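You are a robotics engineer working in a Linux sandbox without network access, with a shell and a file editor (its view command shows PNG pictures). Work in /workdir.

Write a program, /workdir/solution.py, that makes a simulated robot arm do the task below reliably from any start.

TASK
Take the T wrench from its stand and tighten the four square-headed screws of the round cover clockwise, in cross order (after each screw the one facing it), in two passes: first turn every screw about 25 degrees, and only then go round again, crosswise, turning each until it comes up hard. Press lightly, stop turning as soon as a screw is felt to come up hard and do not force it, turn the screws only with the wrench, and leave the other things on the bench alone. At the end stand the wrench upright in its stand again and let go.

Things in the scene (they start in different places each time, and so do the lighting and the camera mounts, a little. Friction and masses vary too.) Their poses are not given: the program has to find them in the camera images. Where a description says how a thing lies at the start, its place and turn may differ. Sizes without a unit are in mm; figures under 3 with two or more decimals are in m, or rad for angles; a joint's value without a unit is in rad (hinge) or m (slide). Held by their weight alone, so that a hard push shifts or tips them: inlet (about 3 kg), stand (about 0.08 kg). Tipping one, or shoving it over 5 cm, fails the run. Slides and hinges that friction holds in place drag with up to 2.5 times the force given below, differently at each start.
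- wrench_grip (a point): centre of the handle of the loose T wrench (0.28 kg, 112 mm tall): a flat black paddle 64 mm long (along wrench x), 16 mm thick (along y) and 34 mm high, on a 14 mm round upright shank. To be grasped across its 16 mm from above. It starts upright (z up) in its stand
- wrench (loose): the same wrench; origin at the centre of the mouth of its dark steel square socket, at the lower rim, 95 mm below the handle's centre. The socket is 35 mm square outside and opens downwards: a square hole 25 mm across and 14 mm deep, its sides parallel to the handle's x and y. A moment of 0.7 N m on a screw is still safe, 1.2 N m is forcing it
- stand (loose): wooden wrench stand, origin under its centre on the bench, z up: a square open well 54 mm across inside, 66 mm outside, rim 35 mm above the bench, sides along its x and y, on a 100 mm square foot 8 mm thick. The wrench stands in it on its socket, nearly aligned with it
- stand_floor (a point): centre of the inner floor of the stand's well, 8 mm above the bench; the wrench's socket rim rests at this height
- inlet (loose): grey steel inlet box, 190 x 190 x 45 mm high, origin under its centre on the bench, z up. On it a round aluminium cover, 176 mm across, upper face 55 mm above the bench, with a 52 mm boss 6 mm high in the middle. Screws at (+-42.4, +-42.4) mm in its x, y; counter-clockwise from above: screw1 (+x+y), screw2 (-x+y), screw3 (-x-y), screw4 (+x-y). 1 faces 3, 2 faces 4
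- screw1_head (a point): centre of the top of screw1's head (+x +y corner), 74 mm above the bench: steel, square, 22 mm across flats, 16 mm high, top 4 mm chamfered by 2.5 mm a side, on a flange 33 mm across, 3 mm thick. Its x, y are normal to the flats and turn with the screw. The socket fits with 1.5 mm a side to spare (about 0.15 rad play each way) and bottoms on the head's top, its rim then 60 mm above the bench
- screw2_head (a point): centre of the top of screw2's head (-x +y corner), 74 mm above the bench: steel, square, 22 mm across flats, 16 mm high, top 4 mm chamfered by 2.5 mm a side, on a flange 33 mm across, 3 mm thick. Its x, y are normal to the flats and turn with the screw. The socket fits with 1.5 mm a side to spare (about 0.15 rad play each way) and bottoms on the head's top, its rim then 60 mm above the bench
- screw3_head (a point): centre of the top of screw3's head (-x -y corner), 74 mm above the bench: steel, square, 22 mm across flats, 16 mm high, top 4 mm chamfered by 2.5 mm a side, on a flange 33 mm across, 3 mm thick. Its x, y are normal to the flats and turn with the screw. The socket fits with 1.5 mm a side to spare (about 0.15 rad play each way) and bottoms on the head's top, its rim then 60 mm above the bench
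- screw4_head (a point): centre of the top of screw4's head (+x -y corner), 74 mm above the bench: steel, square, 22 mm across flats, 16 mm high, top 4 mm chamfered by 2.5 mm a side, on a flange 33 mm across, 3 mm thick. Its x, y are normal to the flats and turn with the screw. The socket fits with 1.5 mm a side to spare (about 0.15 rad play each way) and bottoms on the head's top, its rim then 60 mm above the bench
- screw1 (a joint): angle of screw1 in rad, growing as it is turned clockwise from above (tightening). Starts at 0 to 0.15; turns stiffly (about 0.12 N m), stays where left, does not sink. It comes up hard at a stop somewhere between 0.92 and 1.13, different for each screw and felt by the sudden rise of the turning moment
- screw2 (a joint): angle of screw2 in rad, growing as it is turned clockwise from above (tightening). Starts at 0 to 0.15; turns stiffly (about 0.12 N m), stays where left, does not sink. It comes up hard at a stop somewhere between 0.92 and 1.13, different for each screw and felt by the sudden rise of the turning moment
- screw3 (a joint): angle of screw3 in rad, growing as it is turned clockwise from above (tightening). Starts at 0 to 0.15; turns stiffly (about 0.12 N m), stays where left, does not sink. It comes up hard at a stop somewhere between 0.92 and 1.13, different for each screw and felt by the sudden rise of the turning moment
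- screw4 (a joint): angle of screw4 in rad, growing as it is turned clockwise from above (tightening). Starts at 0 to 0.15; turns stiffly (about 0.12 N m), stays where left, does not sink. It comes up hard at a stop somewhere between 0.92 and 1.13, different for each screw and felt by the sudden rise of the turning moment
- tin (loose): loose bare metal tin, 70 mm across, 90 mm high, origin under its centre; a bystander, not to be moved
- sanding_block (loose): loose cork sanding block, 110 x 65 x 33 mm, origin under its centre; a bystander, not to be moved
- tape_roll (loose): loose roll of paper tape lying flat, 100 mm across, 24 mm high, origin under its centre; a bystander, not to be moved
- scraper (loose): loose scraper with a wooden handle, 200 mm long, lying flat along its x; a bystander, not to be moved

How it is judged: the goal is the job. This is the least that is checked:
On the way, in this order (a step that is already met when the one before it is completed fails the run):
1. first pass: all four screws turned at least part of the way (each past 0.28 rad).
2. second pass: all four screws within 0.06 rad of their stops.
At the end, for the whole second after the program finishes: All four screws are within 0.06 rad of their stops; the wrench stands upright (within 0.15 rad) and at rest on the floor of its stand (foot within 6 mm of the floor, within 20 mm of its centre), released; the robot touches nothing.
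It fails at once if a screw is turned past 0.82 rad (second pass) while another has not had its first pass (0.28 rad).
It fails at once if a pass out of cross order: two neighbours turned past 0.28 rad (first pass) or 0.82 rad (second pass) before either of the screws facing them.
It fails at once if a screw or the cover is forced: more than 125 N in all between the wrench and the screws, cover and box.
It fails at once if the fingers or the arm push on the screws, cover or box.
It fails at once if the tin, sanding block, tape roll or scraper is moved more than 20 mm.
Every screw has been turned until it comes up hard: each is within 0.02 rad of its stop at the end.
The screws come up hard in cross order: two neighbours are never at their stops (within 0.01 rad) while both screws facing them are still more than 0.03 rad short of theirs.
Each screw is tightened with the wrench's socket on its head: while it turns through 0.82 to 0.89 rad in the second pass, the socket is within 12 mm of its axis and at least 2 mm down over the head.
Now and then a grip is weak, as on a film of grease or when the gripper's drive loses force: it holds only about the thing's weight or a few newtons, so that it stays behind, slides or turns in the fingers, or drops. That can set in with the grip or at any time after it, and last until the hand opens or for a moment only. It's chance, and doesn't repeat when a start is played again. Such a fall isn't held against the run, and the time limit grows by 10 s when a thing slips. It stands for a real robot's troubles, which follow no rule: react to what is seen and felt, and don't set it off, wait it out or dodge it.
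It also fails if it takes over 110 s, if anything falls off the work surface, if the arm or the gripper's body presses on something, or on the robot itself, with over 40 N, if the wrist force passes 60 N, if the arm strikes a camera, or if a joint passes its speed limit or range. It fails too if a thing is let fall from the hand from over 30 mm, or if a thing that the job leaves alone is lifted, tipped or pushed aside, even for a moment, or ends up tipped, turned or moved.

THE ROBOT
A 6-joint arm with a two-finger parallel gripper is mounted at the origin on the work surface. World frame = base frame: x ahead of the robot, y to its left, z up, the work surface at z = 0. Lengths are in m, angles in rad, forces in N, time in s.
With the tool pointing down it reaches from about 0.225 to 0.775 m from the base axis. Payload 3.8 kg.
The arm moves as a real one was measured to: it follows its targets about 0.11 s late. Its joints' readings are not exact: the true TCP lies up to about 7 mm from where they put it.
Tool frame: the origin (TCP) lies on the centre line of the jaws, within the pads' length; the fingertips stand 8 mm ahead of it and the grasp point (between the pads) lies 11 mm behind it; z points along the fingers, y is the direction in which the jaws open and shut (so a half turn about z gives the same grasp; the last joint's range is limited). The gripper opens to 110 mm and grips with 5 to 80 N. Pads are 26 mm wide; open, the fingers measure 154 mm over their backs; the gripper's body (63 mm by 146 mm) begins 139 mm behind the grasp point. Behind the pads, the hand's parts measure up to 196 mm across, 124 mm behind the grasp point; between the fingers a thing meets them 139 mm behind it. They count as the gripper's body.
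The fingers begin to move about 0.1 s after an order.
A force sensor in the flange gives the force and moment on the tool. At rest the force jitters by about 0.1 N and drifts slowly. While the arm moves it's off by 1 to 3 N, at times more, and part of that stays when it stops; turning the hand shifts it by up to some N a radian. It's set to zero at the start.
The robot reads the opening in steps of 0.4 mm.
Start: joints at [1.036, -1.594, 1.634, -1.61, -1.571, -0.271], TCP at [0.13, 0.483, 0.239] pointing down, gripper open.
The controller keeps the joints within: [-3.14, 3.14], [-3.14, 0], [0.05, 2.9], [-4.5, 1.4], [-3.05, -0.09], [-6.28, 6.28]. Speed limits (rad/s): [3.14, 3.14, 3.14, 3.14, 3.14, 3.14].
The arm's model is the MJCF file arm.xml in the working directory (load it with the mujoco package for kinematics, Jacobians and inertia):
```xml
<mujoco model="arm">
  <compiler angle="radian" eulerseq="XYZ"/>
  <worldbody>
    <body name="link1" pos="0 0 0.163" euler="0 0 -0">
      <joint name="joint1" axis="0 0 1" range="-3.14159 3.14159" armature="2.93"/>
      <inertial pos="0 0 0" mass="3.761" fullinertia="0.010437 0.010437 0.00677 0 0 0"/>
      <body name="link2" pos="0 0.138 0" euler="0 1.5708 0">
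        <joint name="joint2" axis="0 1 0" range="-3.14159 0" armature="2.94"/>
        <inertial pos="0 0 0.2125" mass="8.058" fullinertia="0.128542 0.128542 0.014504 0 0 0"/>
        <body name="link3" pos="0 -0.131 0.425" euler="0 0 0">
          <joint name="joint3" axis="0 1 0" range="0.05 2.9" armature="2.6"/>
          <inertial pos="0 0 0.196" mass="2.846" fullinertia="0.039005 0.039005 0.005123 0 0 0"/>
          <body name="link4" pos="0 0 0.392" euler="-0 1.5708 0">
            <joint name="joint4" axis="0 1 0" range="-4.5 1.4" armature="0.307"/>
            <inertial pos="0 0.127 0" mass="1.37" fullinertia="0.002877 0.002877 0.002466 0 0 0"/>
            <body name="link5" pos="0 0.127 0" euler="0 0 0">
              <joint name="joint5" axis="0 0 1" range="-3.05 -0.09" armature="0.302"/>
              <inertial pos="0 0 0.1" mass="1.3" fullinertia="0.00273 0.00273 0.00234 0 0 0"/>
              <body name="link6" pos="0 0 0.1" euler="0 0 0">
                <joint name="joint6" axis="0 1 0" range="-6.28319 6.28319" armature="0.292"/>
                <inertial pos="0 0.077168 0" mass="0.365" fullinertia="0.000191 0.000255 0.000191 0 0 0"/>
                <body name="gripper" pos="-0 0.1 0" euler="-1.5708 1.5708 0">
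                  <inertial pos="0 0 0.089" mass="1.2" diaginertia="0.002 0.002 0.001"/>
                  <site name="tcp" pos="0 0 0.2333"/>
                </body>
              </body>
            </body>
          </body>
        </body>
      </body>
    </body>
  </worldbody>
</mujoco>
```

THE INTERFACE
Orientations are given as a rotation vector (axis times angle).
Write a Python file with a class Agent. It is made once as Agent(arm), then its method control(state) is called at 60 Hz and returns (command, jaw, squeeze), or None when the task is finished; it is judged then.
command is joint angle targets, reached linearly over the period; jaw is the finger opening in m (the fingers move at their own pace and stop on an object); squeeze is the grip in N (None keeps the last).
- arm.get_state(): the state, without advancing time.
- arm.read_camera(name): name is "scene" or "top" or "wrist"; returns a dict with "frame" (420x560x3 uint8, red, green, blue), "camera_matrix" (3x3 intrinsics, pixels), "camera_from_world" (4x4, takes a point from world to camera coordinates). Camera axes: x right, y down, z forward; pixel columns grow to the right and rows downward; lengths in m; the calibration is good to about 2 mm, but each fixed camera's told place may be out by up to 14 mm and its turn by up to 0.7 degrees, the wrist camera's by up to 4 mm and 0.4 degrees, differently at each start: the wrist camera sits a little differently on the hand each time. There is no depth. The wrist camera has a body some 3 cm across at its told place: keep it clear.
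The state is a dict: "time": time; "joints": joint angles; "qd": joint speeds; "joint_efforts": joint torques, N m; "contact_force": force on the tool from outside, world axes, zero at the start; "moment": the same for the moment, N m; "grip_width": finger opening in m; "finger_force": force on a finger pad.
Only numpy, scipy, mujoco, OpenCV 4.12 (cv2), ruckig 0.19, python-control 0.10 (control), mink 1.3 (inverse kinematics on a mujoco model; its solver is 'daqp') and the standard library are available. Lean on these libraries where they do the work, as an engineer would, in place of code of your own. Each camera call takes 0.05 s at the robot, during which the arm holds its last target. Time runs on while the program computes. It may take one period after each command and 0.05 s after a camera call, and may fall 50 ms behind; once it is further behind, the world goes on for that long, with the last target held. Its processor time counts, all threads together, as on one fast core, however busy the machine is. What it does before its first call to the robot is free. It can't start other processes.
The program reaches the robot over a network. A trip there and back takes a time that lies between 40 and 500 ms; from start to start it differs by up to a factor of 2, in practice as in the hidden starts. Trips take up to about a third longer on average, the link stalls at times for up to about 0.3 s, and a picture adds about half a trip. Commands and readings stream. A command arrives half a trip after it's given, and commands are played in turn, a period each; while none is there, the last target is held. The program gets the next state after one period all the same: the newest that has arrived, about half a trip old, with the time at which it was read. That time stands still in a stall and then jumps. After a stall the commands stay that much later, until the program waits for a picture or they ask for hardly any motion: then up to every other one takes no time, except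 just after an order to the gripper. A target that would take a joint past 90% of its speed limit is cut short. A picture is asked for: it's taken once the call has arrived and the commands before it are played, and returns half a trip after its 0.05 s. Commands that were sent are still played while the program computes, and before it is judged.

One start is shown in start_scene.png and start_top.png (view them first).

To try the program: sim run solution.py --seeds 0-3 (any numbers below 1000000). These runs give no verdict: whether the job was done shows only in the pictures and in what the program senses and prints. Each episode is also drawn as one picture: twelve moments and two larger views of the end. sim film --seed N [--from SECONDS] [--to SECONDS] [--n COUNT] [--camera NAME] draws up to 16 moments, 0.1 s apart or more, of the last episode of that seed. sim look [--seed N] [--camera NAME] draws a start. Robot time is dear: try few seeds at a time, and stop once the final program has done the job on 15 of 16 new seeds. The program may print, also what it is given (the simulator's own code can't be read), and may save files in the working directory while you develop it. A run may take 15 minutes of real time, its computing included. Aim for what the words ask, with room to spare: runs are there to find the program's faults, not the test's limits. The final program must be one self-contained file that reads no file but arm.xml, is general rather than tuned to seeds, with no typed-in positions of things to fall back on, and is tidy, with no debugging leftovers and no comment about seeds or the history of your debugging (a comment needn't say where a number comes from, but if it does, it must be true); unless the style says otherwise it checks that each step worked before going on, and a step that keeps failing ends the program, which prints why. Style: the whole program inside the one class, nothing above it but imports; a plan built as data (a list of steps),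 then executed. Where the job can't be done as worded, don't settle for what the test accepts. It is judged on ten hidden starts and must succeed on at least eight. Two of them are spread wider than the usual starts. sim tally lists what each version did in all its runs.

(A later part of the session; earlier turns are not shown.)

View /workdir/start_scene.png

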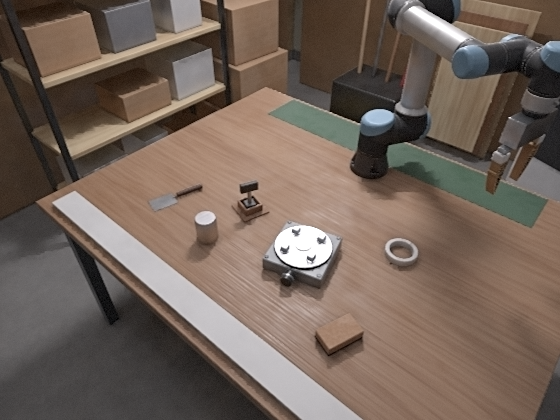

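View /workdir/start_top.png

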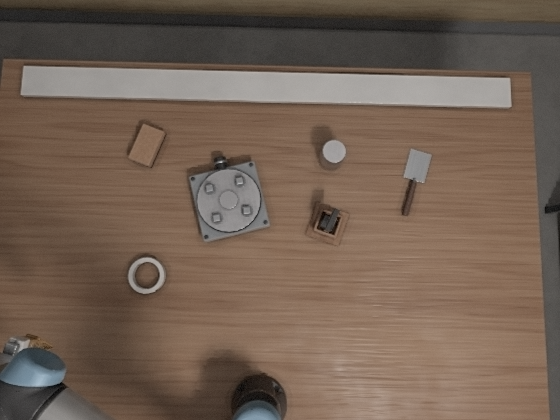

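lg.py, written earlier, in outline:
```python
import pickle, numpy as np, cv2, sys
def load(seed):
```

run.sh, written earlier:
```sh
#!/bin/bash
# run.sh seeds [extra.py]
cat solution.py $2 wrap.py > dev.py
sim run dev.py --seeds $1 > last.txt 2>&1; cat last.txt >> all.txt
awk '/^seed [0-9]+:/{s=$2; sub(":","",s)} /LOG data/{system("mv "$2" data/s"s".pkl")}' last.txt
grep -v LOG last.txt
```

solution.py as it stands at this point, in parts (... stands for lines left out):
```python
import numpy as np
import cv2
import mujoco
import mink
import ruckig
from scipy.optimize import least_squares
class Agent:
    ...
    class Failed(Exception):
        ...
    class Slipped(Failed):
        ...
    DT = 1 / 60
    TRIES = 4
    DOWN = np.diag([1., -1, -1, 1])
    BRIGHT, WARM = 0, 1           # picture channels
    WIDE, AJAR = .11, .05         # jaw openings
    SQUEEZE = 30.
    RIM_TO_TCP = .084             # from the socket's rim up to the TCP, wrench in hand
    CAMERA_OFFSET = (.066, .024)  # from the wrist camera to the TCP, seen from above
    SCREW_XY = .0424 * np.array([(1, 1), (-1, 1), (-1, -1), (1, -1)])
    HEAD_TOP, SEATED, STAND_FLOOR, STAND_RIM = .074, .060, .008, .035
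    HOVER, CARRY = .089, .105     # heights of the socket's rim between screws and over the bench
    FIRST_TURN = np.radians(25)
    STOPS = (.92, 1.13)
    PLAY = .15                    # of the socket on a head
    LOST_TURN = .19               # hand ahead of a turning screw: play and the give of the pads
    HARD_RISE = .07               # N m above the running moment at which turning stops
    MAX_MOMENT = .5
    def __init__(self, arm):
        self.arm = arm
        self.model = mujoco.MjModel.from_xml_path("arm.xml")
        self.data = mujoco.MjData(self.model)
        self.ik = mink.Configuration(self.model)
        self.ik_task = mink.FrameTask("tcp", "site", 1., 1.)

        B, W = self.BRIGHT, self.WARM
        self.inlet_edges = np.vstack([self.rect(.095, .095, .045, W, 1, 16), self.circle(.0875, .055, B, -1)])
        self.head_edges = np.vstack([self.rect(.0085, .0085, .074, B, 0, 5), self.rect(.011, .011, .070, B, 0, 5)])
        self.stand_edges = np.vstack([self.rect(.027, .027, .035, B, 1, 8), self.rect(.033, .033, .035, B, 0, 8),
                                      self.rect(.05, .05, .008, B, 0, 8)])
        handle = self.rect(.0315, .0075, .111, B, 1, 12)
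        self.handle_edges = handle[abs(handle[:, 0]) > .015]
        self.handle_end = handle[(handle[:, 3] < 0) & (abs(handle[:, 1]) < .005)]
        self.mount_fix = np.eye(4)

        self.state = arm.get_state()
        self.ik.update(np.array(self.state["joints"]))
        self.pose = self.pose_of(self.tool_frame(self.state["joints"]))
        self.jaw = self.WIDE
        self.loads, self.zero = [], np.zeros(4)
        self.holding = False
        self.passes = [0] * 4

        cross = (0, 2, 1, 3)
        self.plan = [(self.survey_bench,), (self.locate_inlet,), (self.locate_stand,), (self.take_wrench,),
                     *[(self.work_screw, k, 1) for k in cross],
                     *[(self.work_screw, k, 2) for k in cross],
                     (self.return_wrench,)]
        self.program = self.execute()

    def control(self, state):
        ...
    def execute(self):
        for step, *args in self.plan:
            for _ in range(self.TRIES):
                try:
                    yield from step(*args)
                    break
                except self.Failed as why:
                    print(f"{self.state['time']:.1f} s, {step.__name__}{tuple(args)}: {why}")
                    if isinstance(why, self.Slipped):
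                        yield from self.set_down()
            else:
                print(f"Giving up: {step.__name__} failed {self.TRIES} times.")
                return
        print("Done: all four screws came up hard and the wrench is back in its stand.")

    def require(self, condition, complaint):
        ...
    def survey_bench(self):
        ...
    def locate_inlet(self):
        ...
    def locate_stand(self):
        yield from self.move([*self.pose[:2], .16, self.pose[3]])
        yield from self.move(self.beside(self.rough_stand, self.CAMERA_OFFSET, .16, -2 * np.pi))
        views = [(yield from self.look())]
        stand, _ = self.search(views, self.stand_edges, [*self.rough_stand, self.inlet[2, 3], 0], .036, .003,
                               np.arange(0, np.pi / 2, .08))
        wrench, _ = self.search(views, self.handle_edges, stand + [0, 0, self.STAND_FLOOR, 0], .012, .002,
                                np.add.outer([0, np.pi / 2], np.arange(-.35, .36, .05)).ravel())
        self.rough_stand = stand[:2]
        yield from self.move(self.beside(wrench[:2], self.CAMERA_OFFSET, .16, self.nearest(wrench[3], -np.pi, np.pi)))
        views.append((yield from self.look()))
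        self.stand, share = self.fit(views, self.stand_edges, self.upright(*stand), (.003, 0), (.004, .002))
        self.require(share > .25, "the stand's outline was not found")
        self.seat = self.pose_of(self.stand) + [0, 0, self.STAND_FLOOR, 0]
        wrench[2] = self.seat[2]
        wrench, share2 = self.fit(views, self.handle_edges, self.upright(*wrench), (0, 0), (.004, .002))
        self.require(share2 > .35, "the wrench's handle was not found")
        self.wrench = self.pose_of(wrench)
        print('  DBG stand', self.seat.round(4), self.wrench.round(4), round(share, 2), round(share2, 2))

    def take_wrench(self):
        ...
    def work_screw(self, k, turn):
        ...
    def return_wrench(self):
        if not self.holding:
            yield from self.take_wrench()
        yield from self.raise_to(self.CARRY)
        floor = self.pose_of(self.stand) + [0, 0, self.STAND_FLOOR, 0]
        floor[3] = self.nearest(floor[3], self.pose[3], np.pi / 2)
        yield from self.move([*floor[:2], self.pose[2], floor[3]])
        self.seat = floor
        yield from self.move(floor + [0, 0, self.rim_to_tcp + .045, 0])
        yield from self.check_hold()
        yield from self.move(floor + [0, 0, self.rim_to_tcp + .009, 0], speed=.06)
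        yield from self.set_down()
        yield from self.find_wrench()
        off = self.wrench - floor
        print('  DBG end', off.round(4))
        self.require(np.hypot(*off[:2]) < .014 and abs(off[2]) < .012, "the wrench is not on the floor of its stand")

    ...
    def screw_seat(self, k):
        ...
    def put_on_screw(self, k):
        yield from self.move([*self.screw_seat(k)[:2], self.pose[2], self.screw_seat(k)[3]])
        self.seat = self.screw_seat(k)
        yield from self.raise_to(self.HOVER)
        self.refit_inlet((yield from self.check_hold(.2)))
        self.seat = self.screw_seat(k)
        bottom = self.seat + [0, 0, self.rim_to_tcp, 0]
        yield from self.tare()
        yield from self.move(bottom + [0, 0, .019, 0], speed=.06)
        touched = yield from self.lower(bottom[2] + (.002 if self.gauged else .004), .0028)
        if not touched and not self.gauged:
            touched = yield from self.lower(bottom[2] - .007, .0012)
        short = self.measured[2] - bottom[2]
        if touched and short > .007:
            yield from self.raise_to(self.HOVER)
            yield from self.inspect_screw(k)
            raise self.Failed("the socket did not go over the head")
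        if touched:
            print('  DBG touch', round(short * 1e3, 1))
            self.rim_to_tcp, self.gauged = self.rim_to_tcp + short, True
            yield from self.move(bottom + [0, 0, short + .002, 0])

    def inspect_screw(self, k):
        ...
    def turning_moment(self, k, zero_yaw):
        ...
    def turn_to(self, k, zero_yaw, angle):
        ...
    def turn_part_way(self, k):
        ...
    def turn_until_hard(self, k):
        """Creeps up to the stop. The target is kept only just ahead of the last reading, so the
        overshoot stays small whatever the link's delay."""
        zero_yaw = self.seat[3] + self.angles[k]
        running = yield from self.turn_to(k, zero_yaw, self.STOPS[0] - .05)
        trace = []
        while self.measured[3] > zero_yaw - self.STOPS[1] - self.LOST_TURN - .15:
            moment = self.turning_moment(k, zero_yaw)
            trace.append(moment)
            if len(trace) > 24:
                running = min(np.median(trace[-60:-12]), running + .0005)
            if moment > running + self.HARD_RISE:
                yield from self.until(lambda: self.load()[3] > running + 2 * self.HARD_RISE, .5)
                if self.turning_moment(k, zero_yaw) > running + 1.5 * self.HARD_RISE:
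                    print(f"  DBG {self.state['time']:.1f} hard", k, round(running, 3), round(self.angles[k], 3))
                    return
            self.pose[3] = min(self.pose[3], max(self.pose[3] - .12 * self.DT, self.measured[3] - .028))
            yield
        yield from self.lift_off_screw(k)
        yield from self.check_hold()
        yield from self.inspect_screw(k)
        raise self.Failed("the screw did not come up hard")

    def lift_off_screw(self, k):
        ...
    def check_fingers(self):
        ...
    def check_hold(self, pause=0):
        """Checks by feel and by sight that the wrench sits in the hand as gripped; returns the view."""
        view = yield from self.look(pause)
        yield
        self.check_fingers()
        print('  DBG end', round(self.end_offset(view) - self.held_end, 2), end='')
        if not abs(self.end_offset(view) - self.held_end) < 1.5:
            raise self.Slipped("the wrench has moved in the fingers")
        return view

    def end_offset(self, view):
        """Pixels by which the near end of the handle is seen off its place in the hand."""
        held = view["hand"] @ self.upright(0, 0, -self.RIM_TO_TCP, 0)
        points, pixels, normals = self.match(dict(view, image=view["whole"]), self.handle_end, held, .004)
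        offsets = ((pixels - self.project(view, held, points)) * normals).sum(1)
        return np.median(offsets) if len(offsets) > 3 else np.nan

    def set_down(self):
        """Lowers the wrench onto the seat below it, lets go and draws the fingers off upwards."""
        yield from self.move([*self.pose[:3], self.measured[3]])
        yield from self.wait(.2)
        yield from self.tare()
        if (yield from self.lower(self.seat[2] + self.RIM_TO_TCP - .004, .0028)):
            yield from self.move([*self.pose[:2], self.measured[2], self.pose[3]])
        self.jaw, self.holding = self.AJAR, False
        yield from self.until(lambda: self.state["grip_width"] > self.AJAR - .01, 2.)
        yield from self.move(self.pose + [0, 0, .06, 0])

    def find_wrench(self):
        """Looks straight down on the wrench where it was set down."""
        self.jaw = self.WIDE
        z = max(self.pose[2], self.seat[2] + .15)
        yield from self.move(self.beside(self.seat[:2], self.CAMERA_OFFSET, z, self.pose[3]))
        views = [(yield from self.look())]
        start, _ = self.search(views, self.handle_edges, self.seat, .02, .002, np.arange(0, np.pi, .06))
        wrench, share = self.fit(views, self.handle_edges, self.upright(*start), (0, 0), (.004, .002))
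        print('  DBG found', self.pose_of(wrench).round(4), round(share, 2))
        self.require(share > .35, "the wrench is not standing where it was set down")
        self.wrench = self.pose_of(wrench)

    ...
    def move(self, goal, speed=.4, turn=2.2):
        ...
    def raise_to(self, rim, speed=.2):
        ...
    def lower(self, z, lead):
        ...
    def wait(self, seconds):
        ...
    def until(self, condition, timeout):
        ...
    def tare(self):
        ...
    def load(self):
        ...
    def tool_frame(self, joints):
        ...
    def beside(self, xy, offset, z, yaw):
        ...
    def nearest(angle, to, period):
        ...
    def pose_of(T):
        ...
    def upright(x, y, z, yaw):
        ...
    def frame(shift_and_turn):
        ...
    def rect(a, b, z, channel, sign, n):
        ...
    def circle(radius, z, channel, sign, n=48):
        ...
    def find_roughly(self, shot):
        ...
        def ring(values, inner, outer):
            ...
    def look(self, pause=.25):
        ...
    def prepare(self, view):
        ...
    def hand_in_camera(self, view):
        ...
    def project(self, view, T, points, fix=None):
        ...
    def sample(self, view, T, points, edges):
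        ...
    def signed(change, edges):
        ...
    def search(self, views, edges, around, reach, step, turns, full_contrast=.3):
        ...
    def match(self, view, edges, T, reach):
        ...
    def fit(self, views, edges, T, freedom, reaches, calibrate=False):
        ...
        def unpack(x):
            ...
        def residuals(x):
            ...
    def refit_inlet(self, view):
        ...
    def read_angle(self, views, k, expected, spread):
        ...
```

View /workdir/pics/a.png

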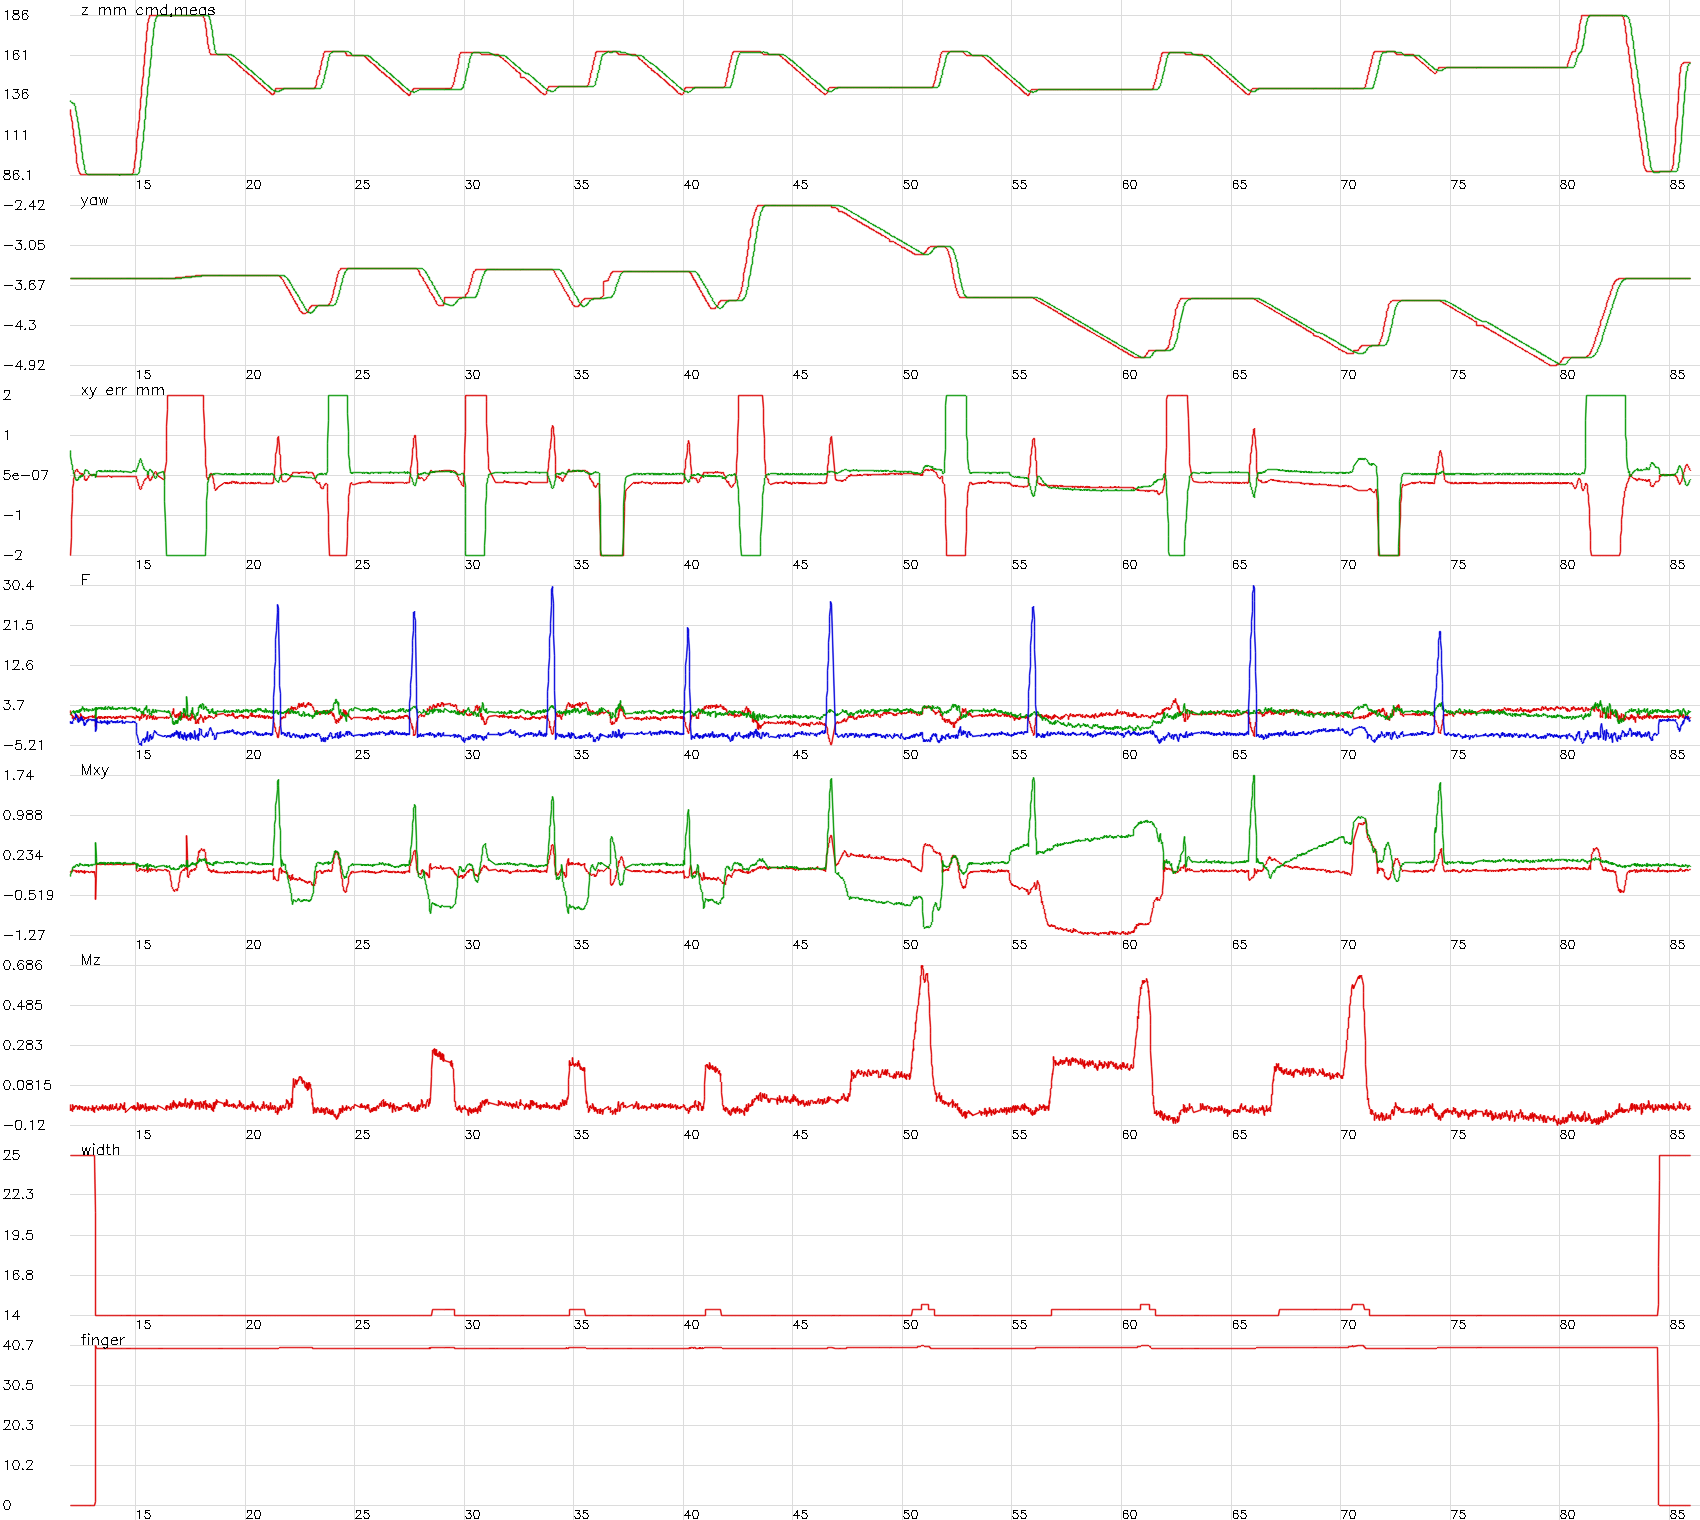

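```bash
cd /workdir; sed -i 's/s.squeeze/s.SQUEEZE/' wrap.py; cp data/s12.pkl data/s9912.pkl; ./run.sh 13; python lg.py 13 12 200
```

View /workdir/pics/a.png

```text
seed 13: ran (98.56 s, 0.53 s of it while the program computed)
  peaks (forces smoothed over 0.04 s; joint_speed as a share of its limit): {'wrist_N': 25.24, 'joint_speed': 0.75}
  printed:
      DBG rough 0.99966556 0.672418
      DBG inlet [ 0.6138  0.0979 -0.004 ] 0.87 [0.11 0.12 0.   0.03]
      DBG stand [ 5.0580e-01 -2.6440e-01 -1.0000e-04  1.0771e+00] [ 5.0960e-01 -2.6510e-01 -1.0000e-04  2.8279e+00] 0.69 0.69
      DBG end -0.02  DBG end 0.36  DBG refit [-0.1  0.1  0.   2.3] 0.74
      DBG touch -4.4
      DBG 23.9 first 0 0.335
      DBG end 0.17  DBG end 0.14  DBG refit [ 0.6 -0.5 -0.  -3.3] 0.45
      DBG 30.5 first 2 0.159
      DBG end -5.831.8 s, work_screw(2, 1): the wrench has moved in the fingers
      DBG found [ 0.6279  0.0403  0.056  -1.0659] 1.0
      DBG end 0.05  DBG end 0.33  DBG refit [-0.8  0.6  0.   2. ] 0.7
      DBG touch 0.2
      DBG 46.7 first 1 0.242
      DBG end 0.06  DBG end 0.02  DBG refit [ 0.8 -0.5 -0.   3.9] 0.44
      DBG 53.0 first 3 0.301
      DBG end 0.04  DBG end 0.18  DBG refit [-0.6  0.4  0.  -4.9] 0.79
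      DBG 62.0 hard 0 0.288 1.123
      DBG end 0.23  DBG end -0.13  DBG refit [ 0.6 -0.4 -0.  -2.3] 0.4
      DBG 71.9 hard 2 0.149 1.149
      DBG end -1.18  DBG end 0.17  DBG refit [-0.9  0.5  0.   1.6] 0.61
      DBG 80.2 hard 1 0.197 1.059
      DBG end -0.13  DBG end -0.1  DBG refit [ 0.9 -0.5 -0.   2.7] 0.49
      DBG 88.4 hard 3 0.285 1.022
      DBG end 0.23  DBG end 0.07  DBG found [ 5.0820e-01 -2.7610e-01 -1.0000e-04 -2.4271e+00] 0.36
      DBG end [ 2.3000e-03 -1.1700e-02  0.0000e+00  2.7789e+00]
    Done: all four screws came up hard and the wrench is back in its stand.
seed 13 drawn, picture: /workdir/pics/film_8_13.png
1 run
```

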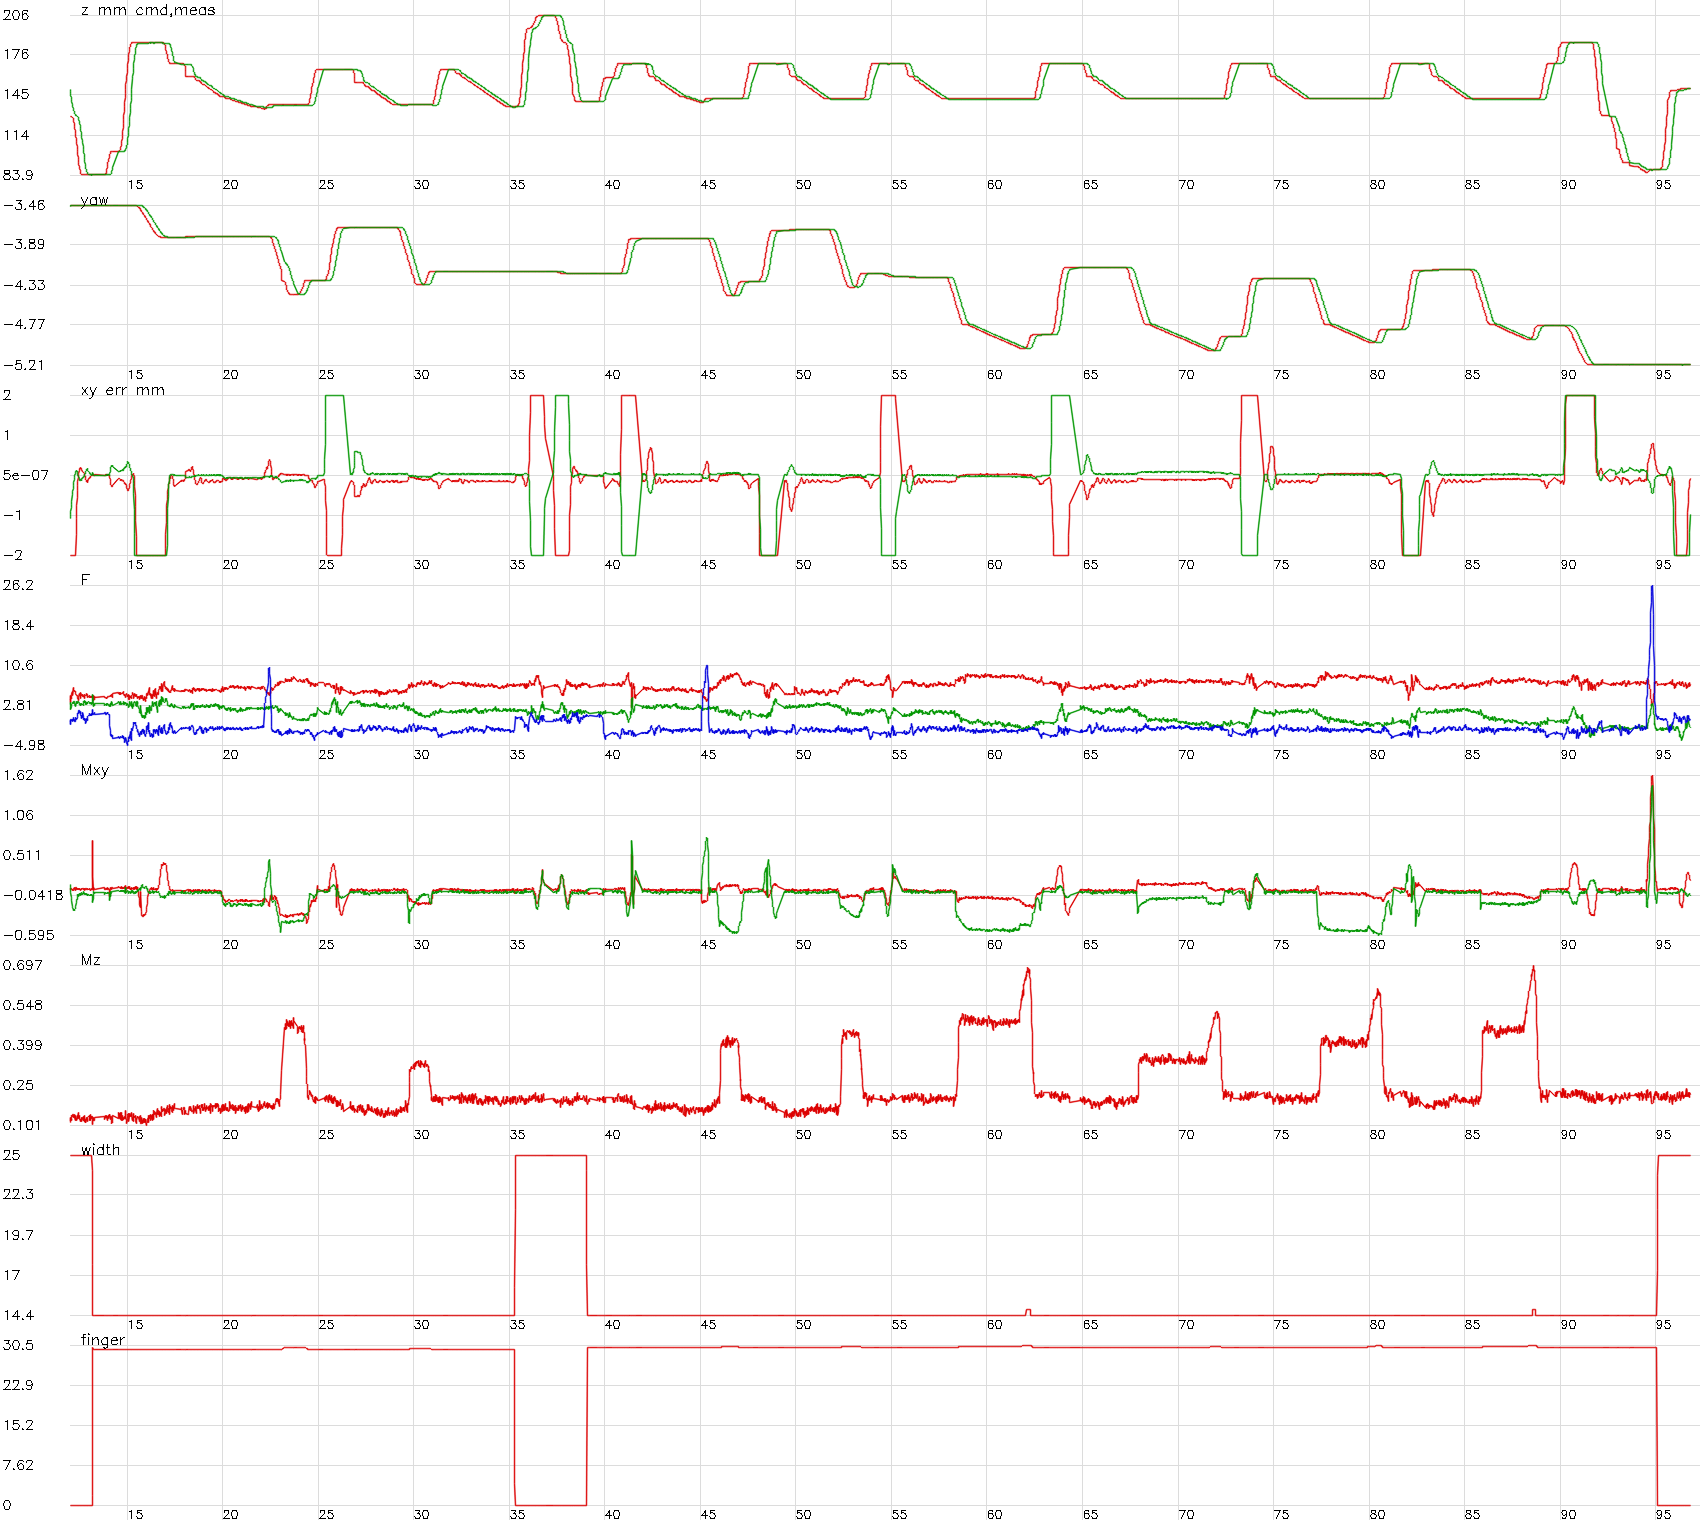

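```bash
cd /workdir; cat > sheet.py <<'E'
from lg import *
V,L=load(int(sys.argv[1])); W=[v for v in V if v['name']=='wrist'][5:]
I=[]
for v in W:
    op=v['st']['grip_width']>.03
    f=v['frame'][70:230,200:360,::-1] if op else v['frame'][185:265,275:355,::-1]
    f=cv2.resize(f,(300,300),interpolation=cv2.INTER_CUBIC); cv2.putText(f,'%.1f'%v['st']['time'],(3,15),0,.55,(0,0,255),2); I.append(f)
I+=[I[0]*0]*(-len(I)%6)
cv2.imwrite('pics/a.png',np.vstack([np.hstack(I[i:i+6]) for i in range(0,len(I),6)]))
E
python sheet.py 13
```

View /workdir/pics/a.png

View /workdir/pics/film_8_13.png

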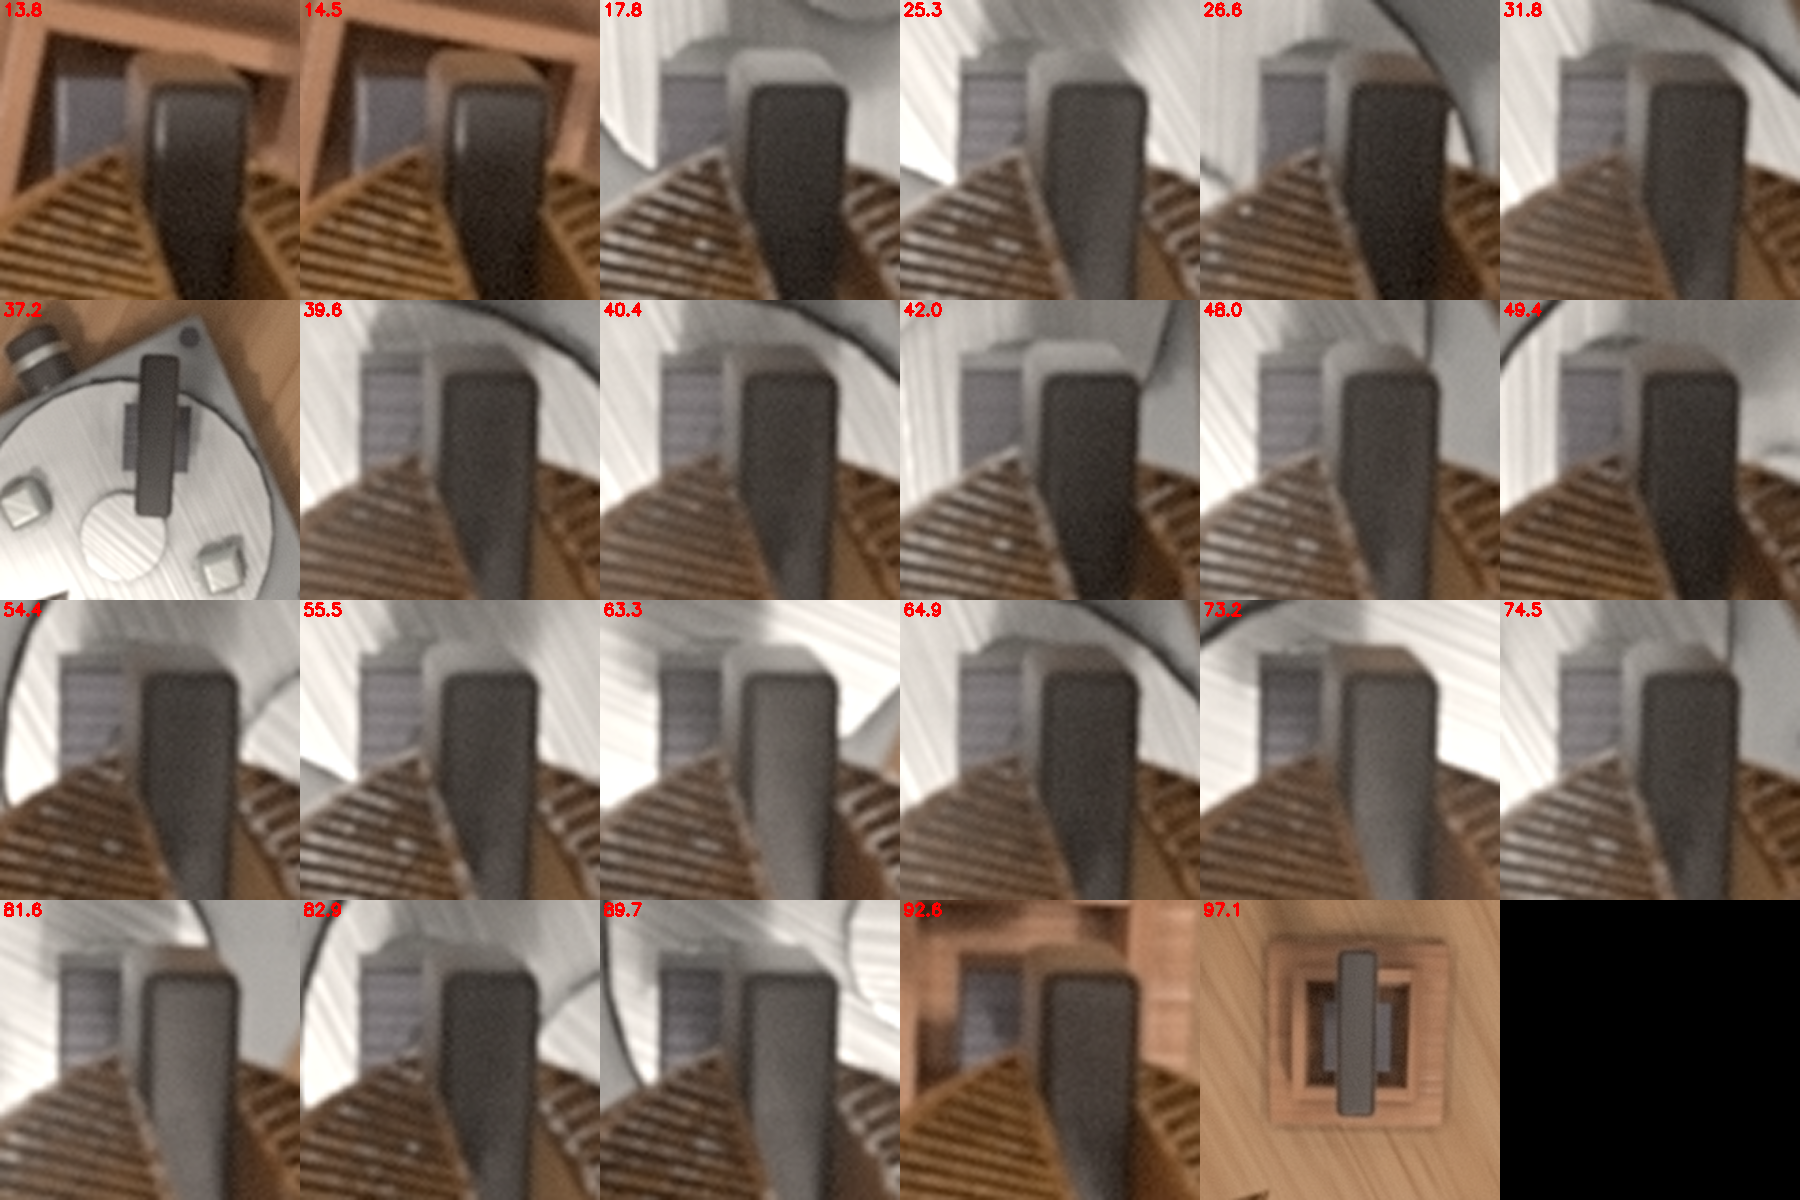

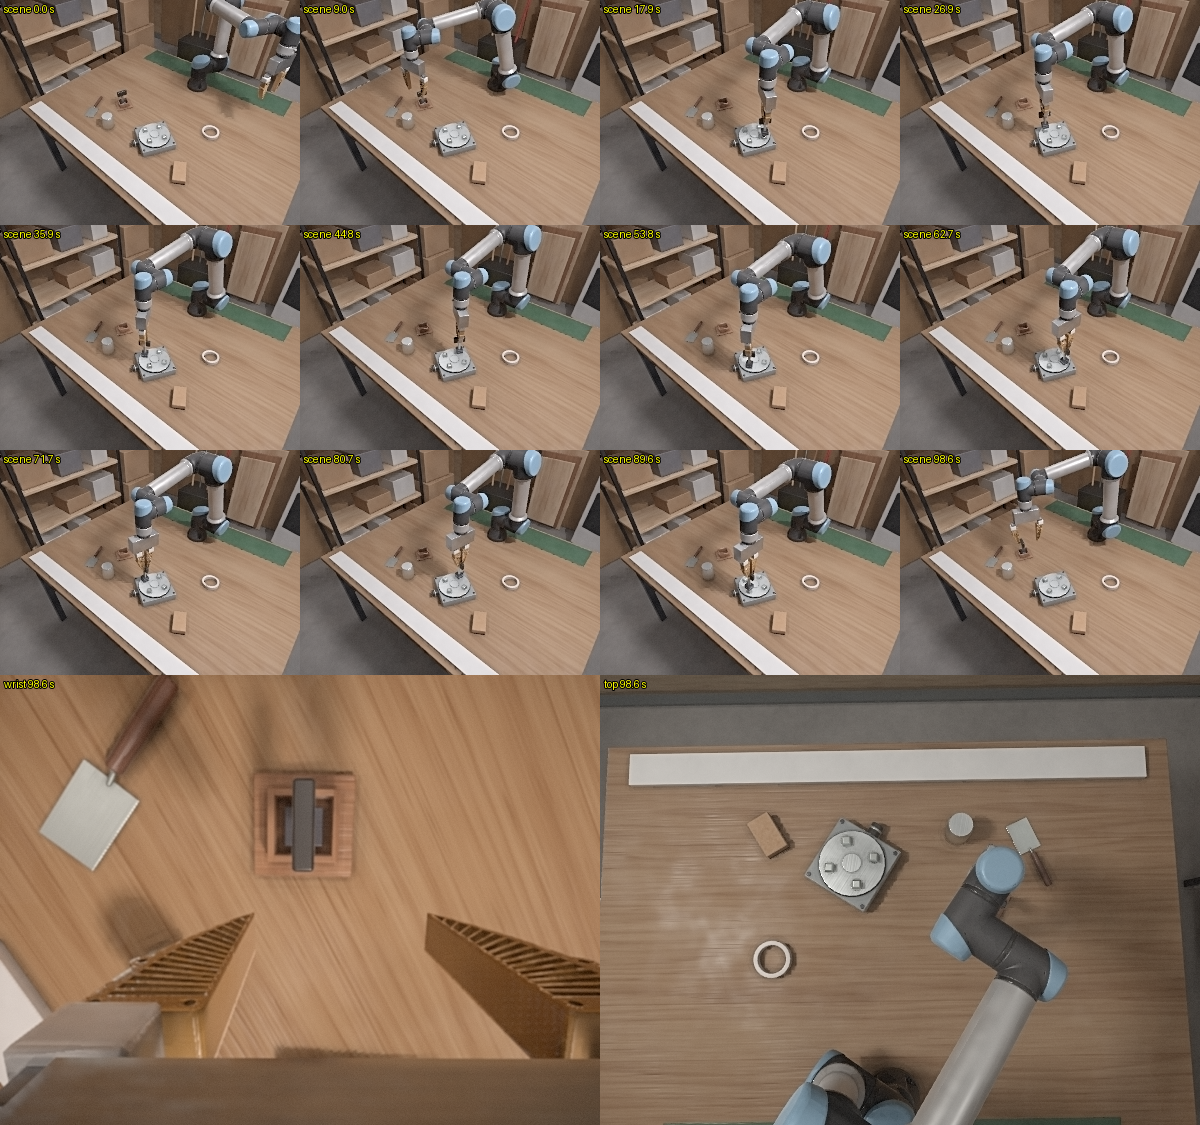

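```bash
cd /workdir; python - <<'E'
s=open('solution.py').read()
def rep(a,b,n=1):
    global s
    assert s.count(a)>=1,a
    s=s.replace(a,b)
rep('''        points, pixels, normals = self.match(dict(view, image=view["whole"]), self.handle_end, held, .004)
        offsets = ((pixels - self.project(view, held, points)) * normals).sum(1)
        return np.median(offsets) if len(offsets) > 3 else np.nan
''','''        along, end = np.arange(-.005, .005, .0001), self.handle_end
        points = end[:, :3] + along[:, None, None] * end[:, 3:6]
        light = self.sample(dict(view, image=view["whole"]), held, points, end).mean(1)
        rise = light[6:] - light[:-6]
        out_of_dark = rise / (light[6:] * light[:-6]) * (rise > .02)
        i = out_of_dark.argmax()
        return along[i + 3] if out_of_dark[i] > 0 else np.nan
''')
rep('"""Pixels by which the near end of the handle is seen off its place in the hand."""','"""How far along the handle its near end seems to lie from its place in the hand.\n        Seen from the camera, a slide down the fingers shows as about a fifth as much."""')
rep("round(self.end_offset(view) - self.held_end, 2)","round(1e3*(self.end_offset(view) - self.held_end), 1)")
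rep("self.held_end) < 1.5","self.held_end) < .0009")
rep("        self.handle_end =","        self.handle_cues = np.vstack([self.handle_edges[::2], self.rect(.031, .0075, .111, W, 1, 6)])\n        self.handle_end =")
rep("self.search(views, self.handle_edges","self.search(views, self.handle_cues")
rep("self.upright(*stand), (.003, 0)","self.upright(*stand), (0, 0)")
rep('''        yield from self.move(bottom + [0, 0, .019, 0], speed=.06)
        touched = yield from self.lower(bottom[2] + (.002 if self.gauged else .004), .0028)
        if not touched and not self.gauged:
            touched = yield from self.lower(bottom[2] - .007, .0012)
''','''        yield from self.move(bottom + [0, 0, .016 if self.gauged else .019, 0], speed=.06)
        touched = yield from self.lower(bottom[2] + (.007 if self.gauged else .003), .0028)
        if not touched and not self.gauged:
            touched = yield from self.lower(bottom[2] - .007, .0014)
''')
rep('''            yield from self.move(bottom + [0, 0, short + .002, 0])
''','''        yield from self.move(self.seat + [0, 0, self.rim_to_tcp + .003, 0], speed=.04)
''')
rep('''                if self.turning_moment(k, zero_yaw) > running + 1.5 * self.HARD_RISE:''','''                if self.turning_moment(k, zero_yaw) > running + self.HARD_RISE:''')
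rep("self.STOPS[0] - .05","self.STOPS[0] - .04")
rep("self.rim_to_tcp + .009, 0], speed=.06)","self.rim_to_tcp + .006, 0], speed=.06)")
rep("- .004, .0028)):","- .004, lead)):")
rep("def set_down(self):","def set_down(self, lead=.0028):")
rep("        yield from self.set_down()\n        yield from self.find_wrench()","        yield from self.set_down(.0015)\n        yield from self.find_wrench()")
open('solution.py','w').write(s)
E
cat > t4.py <<'E'
from lg import *
import solution
class A:
    def get_state(s): return dict(joints=[1.036,-1.594,1.634,-1.61,-1.571,-.271],time=0)
for seed in sys.argv[1:]:
    s=solution.Agent(A()); V,L=load(seed); V=[v for v in V if v['name']=='wrist']; o=[]
    for i,v in enumerate(V):
        s.pose=v['pose']; s.state=v['st']; s.mount_fix=v['fix']; w=s.prepare(v)
        if v['st']['grip_width']<.03: o.append(round(s.end_offset(w)*1e3,1))
    print(seed,*o)
    seat=np.r_[s.beside(v['pose'][:2],(-.066,-.024),v['pose'][2]-.15,v['pose'][3])]
    st,sc=s.search([w],s.handle_cues,seat,.02,.002,np.arange(0,np.pi,.06)); T,q=s.fit([w],s.handle_edges,s.upright(*st),(0,0),(.004,.002)); print(s.pose_of(T)-seat,sc,q)
E
python t4.py 13 9912; ./run.sh 14-17
```

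```text
13 -1.3 -1.2 -1.7 -1.5 -1.3 -1.3 0.3 0.3 0.0 0.1 0.3 0.1 0.1 0.1 0.5 0.5 0.1 0.5 0.3 0.1 0.1
[ 0.0006 -0.0004  0.      6.2866] 0.5908540544055758 0.6666666666666666
9912 -0.7 -0.7 -0.8 -0.7 -1.1 -0.7 -1.3 -0.7 -0.7 -0.7
[-0.0208  0.0171  0.      0.726 ] 0.1664458856223122 0.2222222222222222
seed 14: ran (32.05 s, 0.62 s of it while the program computed)
  peaks (forces smoothed over 0.04 s; joint_speed as a share of its limit): {'wrist_N': 32.71, 'joint_speed': 0.75}
  printed:
      DBG rough 0.9885488 0.715211
      DBG inlet [ 0.6331  0.095  -0.0055] 0.83 [0.   0.12 0.02 0.02]
      DBG stand [ 0.4786 -0.1964  0.0025  0.219 ] [ 0.479  -0.1969  0.0025  0.0492] 0.58 0.79
      DBG end 0.0  DBG end 3.517.5 s, work_screw(0, 1): the wrench has moved in the fingers
      DBG found [ 0.6732  0.1582  0.0547 -2.0853] 0.31
    23.2 s, work_screw(0, 1): the wrench is not standing where it was set down
      DBG found [ 0.673   0.1583  0.0547 -2.0945] 0.31
    23.9 s, work_screw(0, 1): the wrench is not standing where it was set down
      DBG found [ 0.673   0.1582  0.0547 -2.0933] 0.39
    28.1 s, work_screw(0, 1): the fingers have lost their grip
    Giving up: work_screw failed 4 times.
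seed 15: ran (102.41 s, 0.57 s of it while the program computed)
  peaks (forces smoothed over 0.04 s; joint_speed as a share of its limit): {'wrist_N': 21.91, 'joint_speed': 0.75}
  printed:
      DBG rough 0.96157897 0.5646375
      DBG inlet [ 0.5256  0.1936 -0.0038] 0.85 [0.14 0.03 0.12 0.02]
      DBG stand [ 0.4296 -0.351   0.0042  1.4207] [ 0.4301 -0.3493  0.0042  3.129 ] 0.48 0.86
      DBG end 0.0  DBG end 0.0  DBG refit [ 0.  -0.3 -0.  -0.7] 0.73
      DBG touch -0.7
      DBG 24.5 first 0 0.303
      DBG end 0.0  DBG end -2.927.3 s, work_screw(2, 1): the wrench has moved in the fingers
      DBG found [0.536  0.1328 0.0557 2.5325] 0.69
      DBG end 0.1  DBG end 0.1  DBG refit [ 0.2 -0.2 -0.   4.9] 0.43
      DBG touch -0.1
      DBG 43.8 first 2 0.257
      DBG end 0.1  DBG end -0.4  DBG refit [-0.6  0.6  0.  -2.7] 0.67
      DBG 50.0 first 1 0.297
      DBG end -0.3  DBG end -0.3  DBG refit [ 0.9 -0.7 -0.   3.5] 0.48
      DBG 56.2 first 3 0.217
      DBG end 0.0  DBG end -0.4  DBG refit [-0.7  0.5  0.  -6.8] 0.79
      DBG 65.1 hard 0 0.259 1.096
      DBG end -0.4  DBG end 0.1  DBG refit [ 0.4 -0.  -0.   3.2] 0.4
      DBG 74.8 hard 2 0.222 1.137
      DBG end -0.3  DBG end -0.3  DBG refit [-0.6  0.5  0.   2.3] 0.61
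      DBG 83.5 hard 1 0.242 1.044
      DBG end -0.4  DBG end 0.1  DBG refit [ 0.8 -0.7 -0.  -4.8] 0.5
      DBG 91.1 hard 3 0.168 0.971
      DBG end -0.4  DBG end -0.4  DBG found [ 0.4306 -0.3513  0.0042 -1.7515] 0.86
      DBG end [ 1.0000e-03 -3.0000e-04  0.0000e+00  3.1111e+00]
    Done: all four screws came up hard and the wrench is back in its stand.
seed 16: stopped at 110.01 s: out of time (110.01 s, 0.74 s of it while the program computed)
  peaks (forces smoothed over 0.04 s; joint_speed as a share of its limit): {'wrist_N': 21.1, 'joint_speed': 0.74}
  printed:
      DBG rough 0.9949456 0.63527244
      DBG inlet [ 0.648   0.0773 -0.004 ] 0.87 [0.08 0.12 0.09 0.09]
      DBG stand [ 0.6272 -0.2168  0.004   0.3507] [ 0.6245 -0.2169  0.004   0.4286] 0.66 0.78
      DBG end 0.0  DBG end 0.1  DBG refit [-0.5  0.1  0.  -0.8] 0.68
      DBG touch -0.3
      DBG 22.0 first 0 0.27
      DBG end 0.1  DBG end 0.2  DBG refit [ 1.1 -0.2 -0.  -2.6] 0.47
      DBG 27.8 first 2 0.168
      DBG end 0.5  DBG end 0.1  DBG refit [-0.9  0.2  0.   1.6] 0.75
      DBG 33.5 first 1 0.273
      DBG end 0.1  DBG end 0.2  DBG refit [ 0.7 -0.2 -0.   6.1] 0.46
      DBG 39.3 first 3 0.197
      DBG end 0.1  DBG end 0.1  DBG refit [-0.8  0.1  0.  -3.8] 0.78
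      DBG 48.1 hard 0 0.229 1.124
      DBG end 0.5  DBG end 0.3  DBG refit [ 1.2 -0.3 -0.  -2.7] 0.42
      DBG 56.8 hard 2 0.134 1.158
      DBG end -2.858.1 s, work_screw(2, 2): the wrench has moved in the fingers
      DBG found [ 0.6819  0.0261  0.0557 -1.4233] 1.0
      DBG end 0.0  DBG end 3.068.3 s, work_screw(1, 2): the wrench has moved in the fingers
      DBG found [0.5984 0.0452 0.0561 2.3627] 1.0
      DBG end 0.0  DBG end 0.0  DBG refit [-1.1  0.2  0.   1.6] 0.67
      DBG touch -0.0
      DBG 84.6 hard 1 0.212 1.071
      DBG end -2.986.0 s, work_screw(1, 2): the wrench has moved in the fingers
      DBG found [ 0.5984  0.0455  0.0561 -1.3288] 0.97
      DBG end -0.3  DBG end 2.996.3 s, work_screw(3, 2): the wrench has moved in the fingers
      DBG found [0.6989 0.1092 0.0559 2.3947] 1.0
      DBG end 0.0  DBG end 0.0  DBG refit [ 0.7 -0.3 -0.   3.8] 0.49
      DBG touch -0.1
seed 17: ran (89.38 s, 0.42 s of it while the program computed)
  peaks (forces smoothed over 0.04 s; joint_speed as a share of its limit): {'wrist_N': 13.12, 'joint_speed': 0.75}
  printed:
      DBG rough 0.9992548 0.72927606
      DBG inlet [ 0.5515  0.0501 -0.0029] 0.89 [0.02 0.05 0.15 0.08]
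      DBG stand [ 0.469  -0.3248  0.0051  0.126 ] [ 0.4712 -0.3298  0.0051  0.2146] 0.54 0.78
      DBG end 0.0  DBG end -0.8  DBG refit [ 0.1  0.3 -0.   0.4] 0.73
      DBG touch -0.1
      DBG 23.6 first 0 0.274
      DBG end -0.8  DBG end -0.5  DBG refit [ 0.8 -0.6 -0.   1.4] 0.4
      DBG 30.0 first 2 0.164
      DBG end -0.1  DBG end -0.6  DBG refit [-0.9  0.6  0.  -2.7] 0.71
      DBG 36.2 first 1 0.3
      DBG end -0.6  DBG end -0.5  DBG refit [ 1.  -0.6 -0.   2.9] 0.46
      DBG 42.5 first 3 0.231
      DBG end -0.5  DBG end -0.6  DBG refit [-0.9  0.5  0.  -1.2] 0.79
      DBG 51.9 hard 0 0.284 1.115
      DBG end -0.5  DBG end -0.4  DBG refit [ 0.5 -1.  -0.   6.7] 0.37
      DBG 61.6 hard 2 0.174 1.15
      DBG end -0.1  DBG end -0.6  DBG refit [-0.4  0.9  0.  -7.2] 0.63
      DBG 70.4 hard 1 0.292 1.069
      DBG end -0.1  DBG end -0.5  DBG refit [ 0.9 -0.5 -0.  -0.2] 0.45
      DBG 78.4 hard 3 0.234 1.012
      DBG end -0.5  DBG end -0.1  DBG found [ 0.4695 -0.3249  0.0051 -1.4682] 0.89
      DBG end [ 4.0000e-04 -1.0000e-04  0.0000e+00  3.1181e+00]
    Done: all four screws came up hard and the wrench is back in its stand.
seed 14 drawn, picture: /workdir/pics/film_12_14.png
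seed 15 drawn, picture: /workdir/pics/film_12_15.png
seed 16 drawn, picture: /workdir/pics/film_12_16.png
seed 17 drawn, picture: /workdir/pics/film_12_17.png
4 run
```

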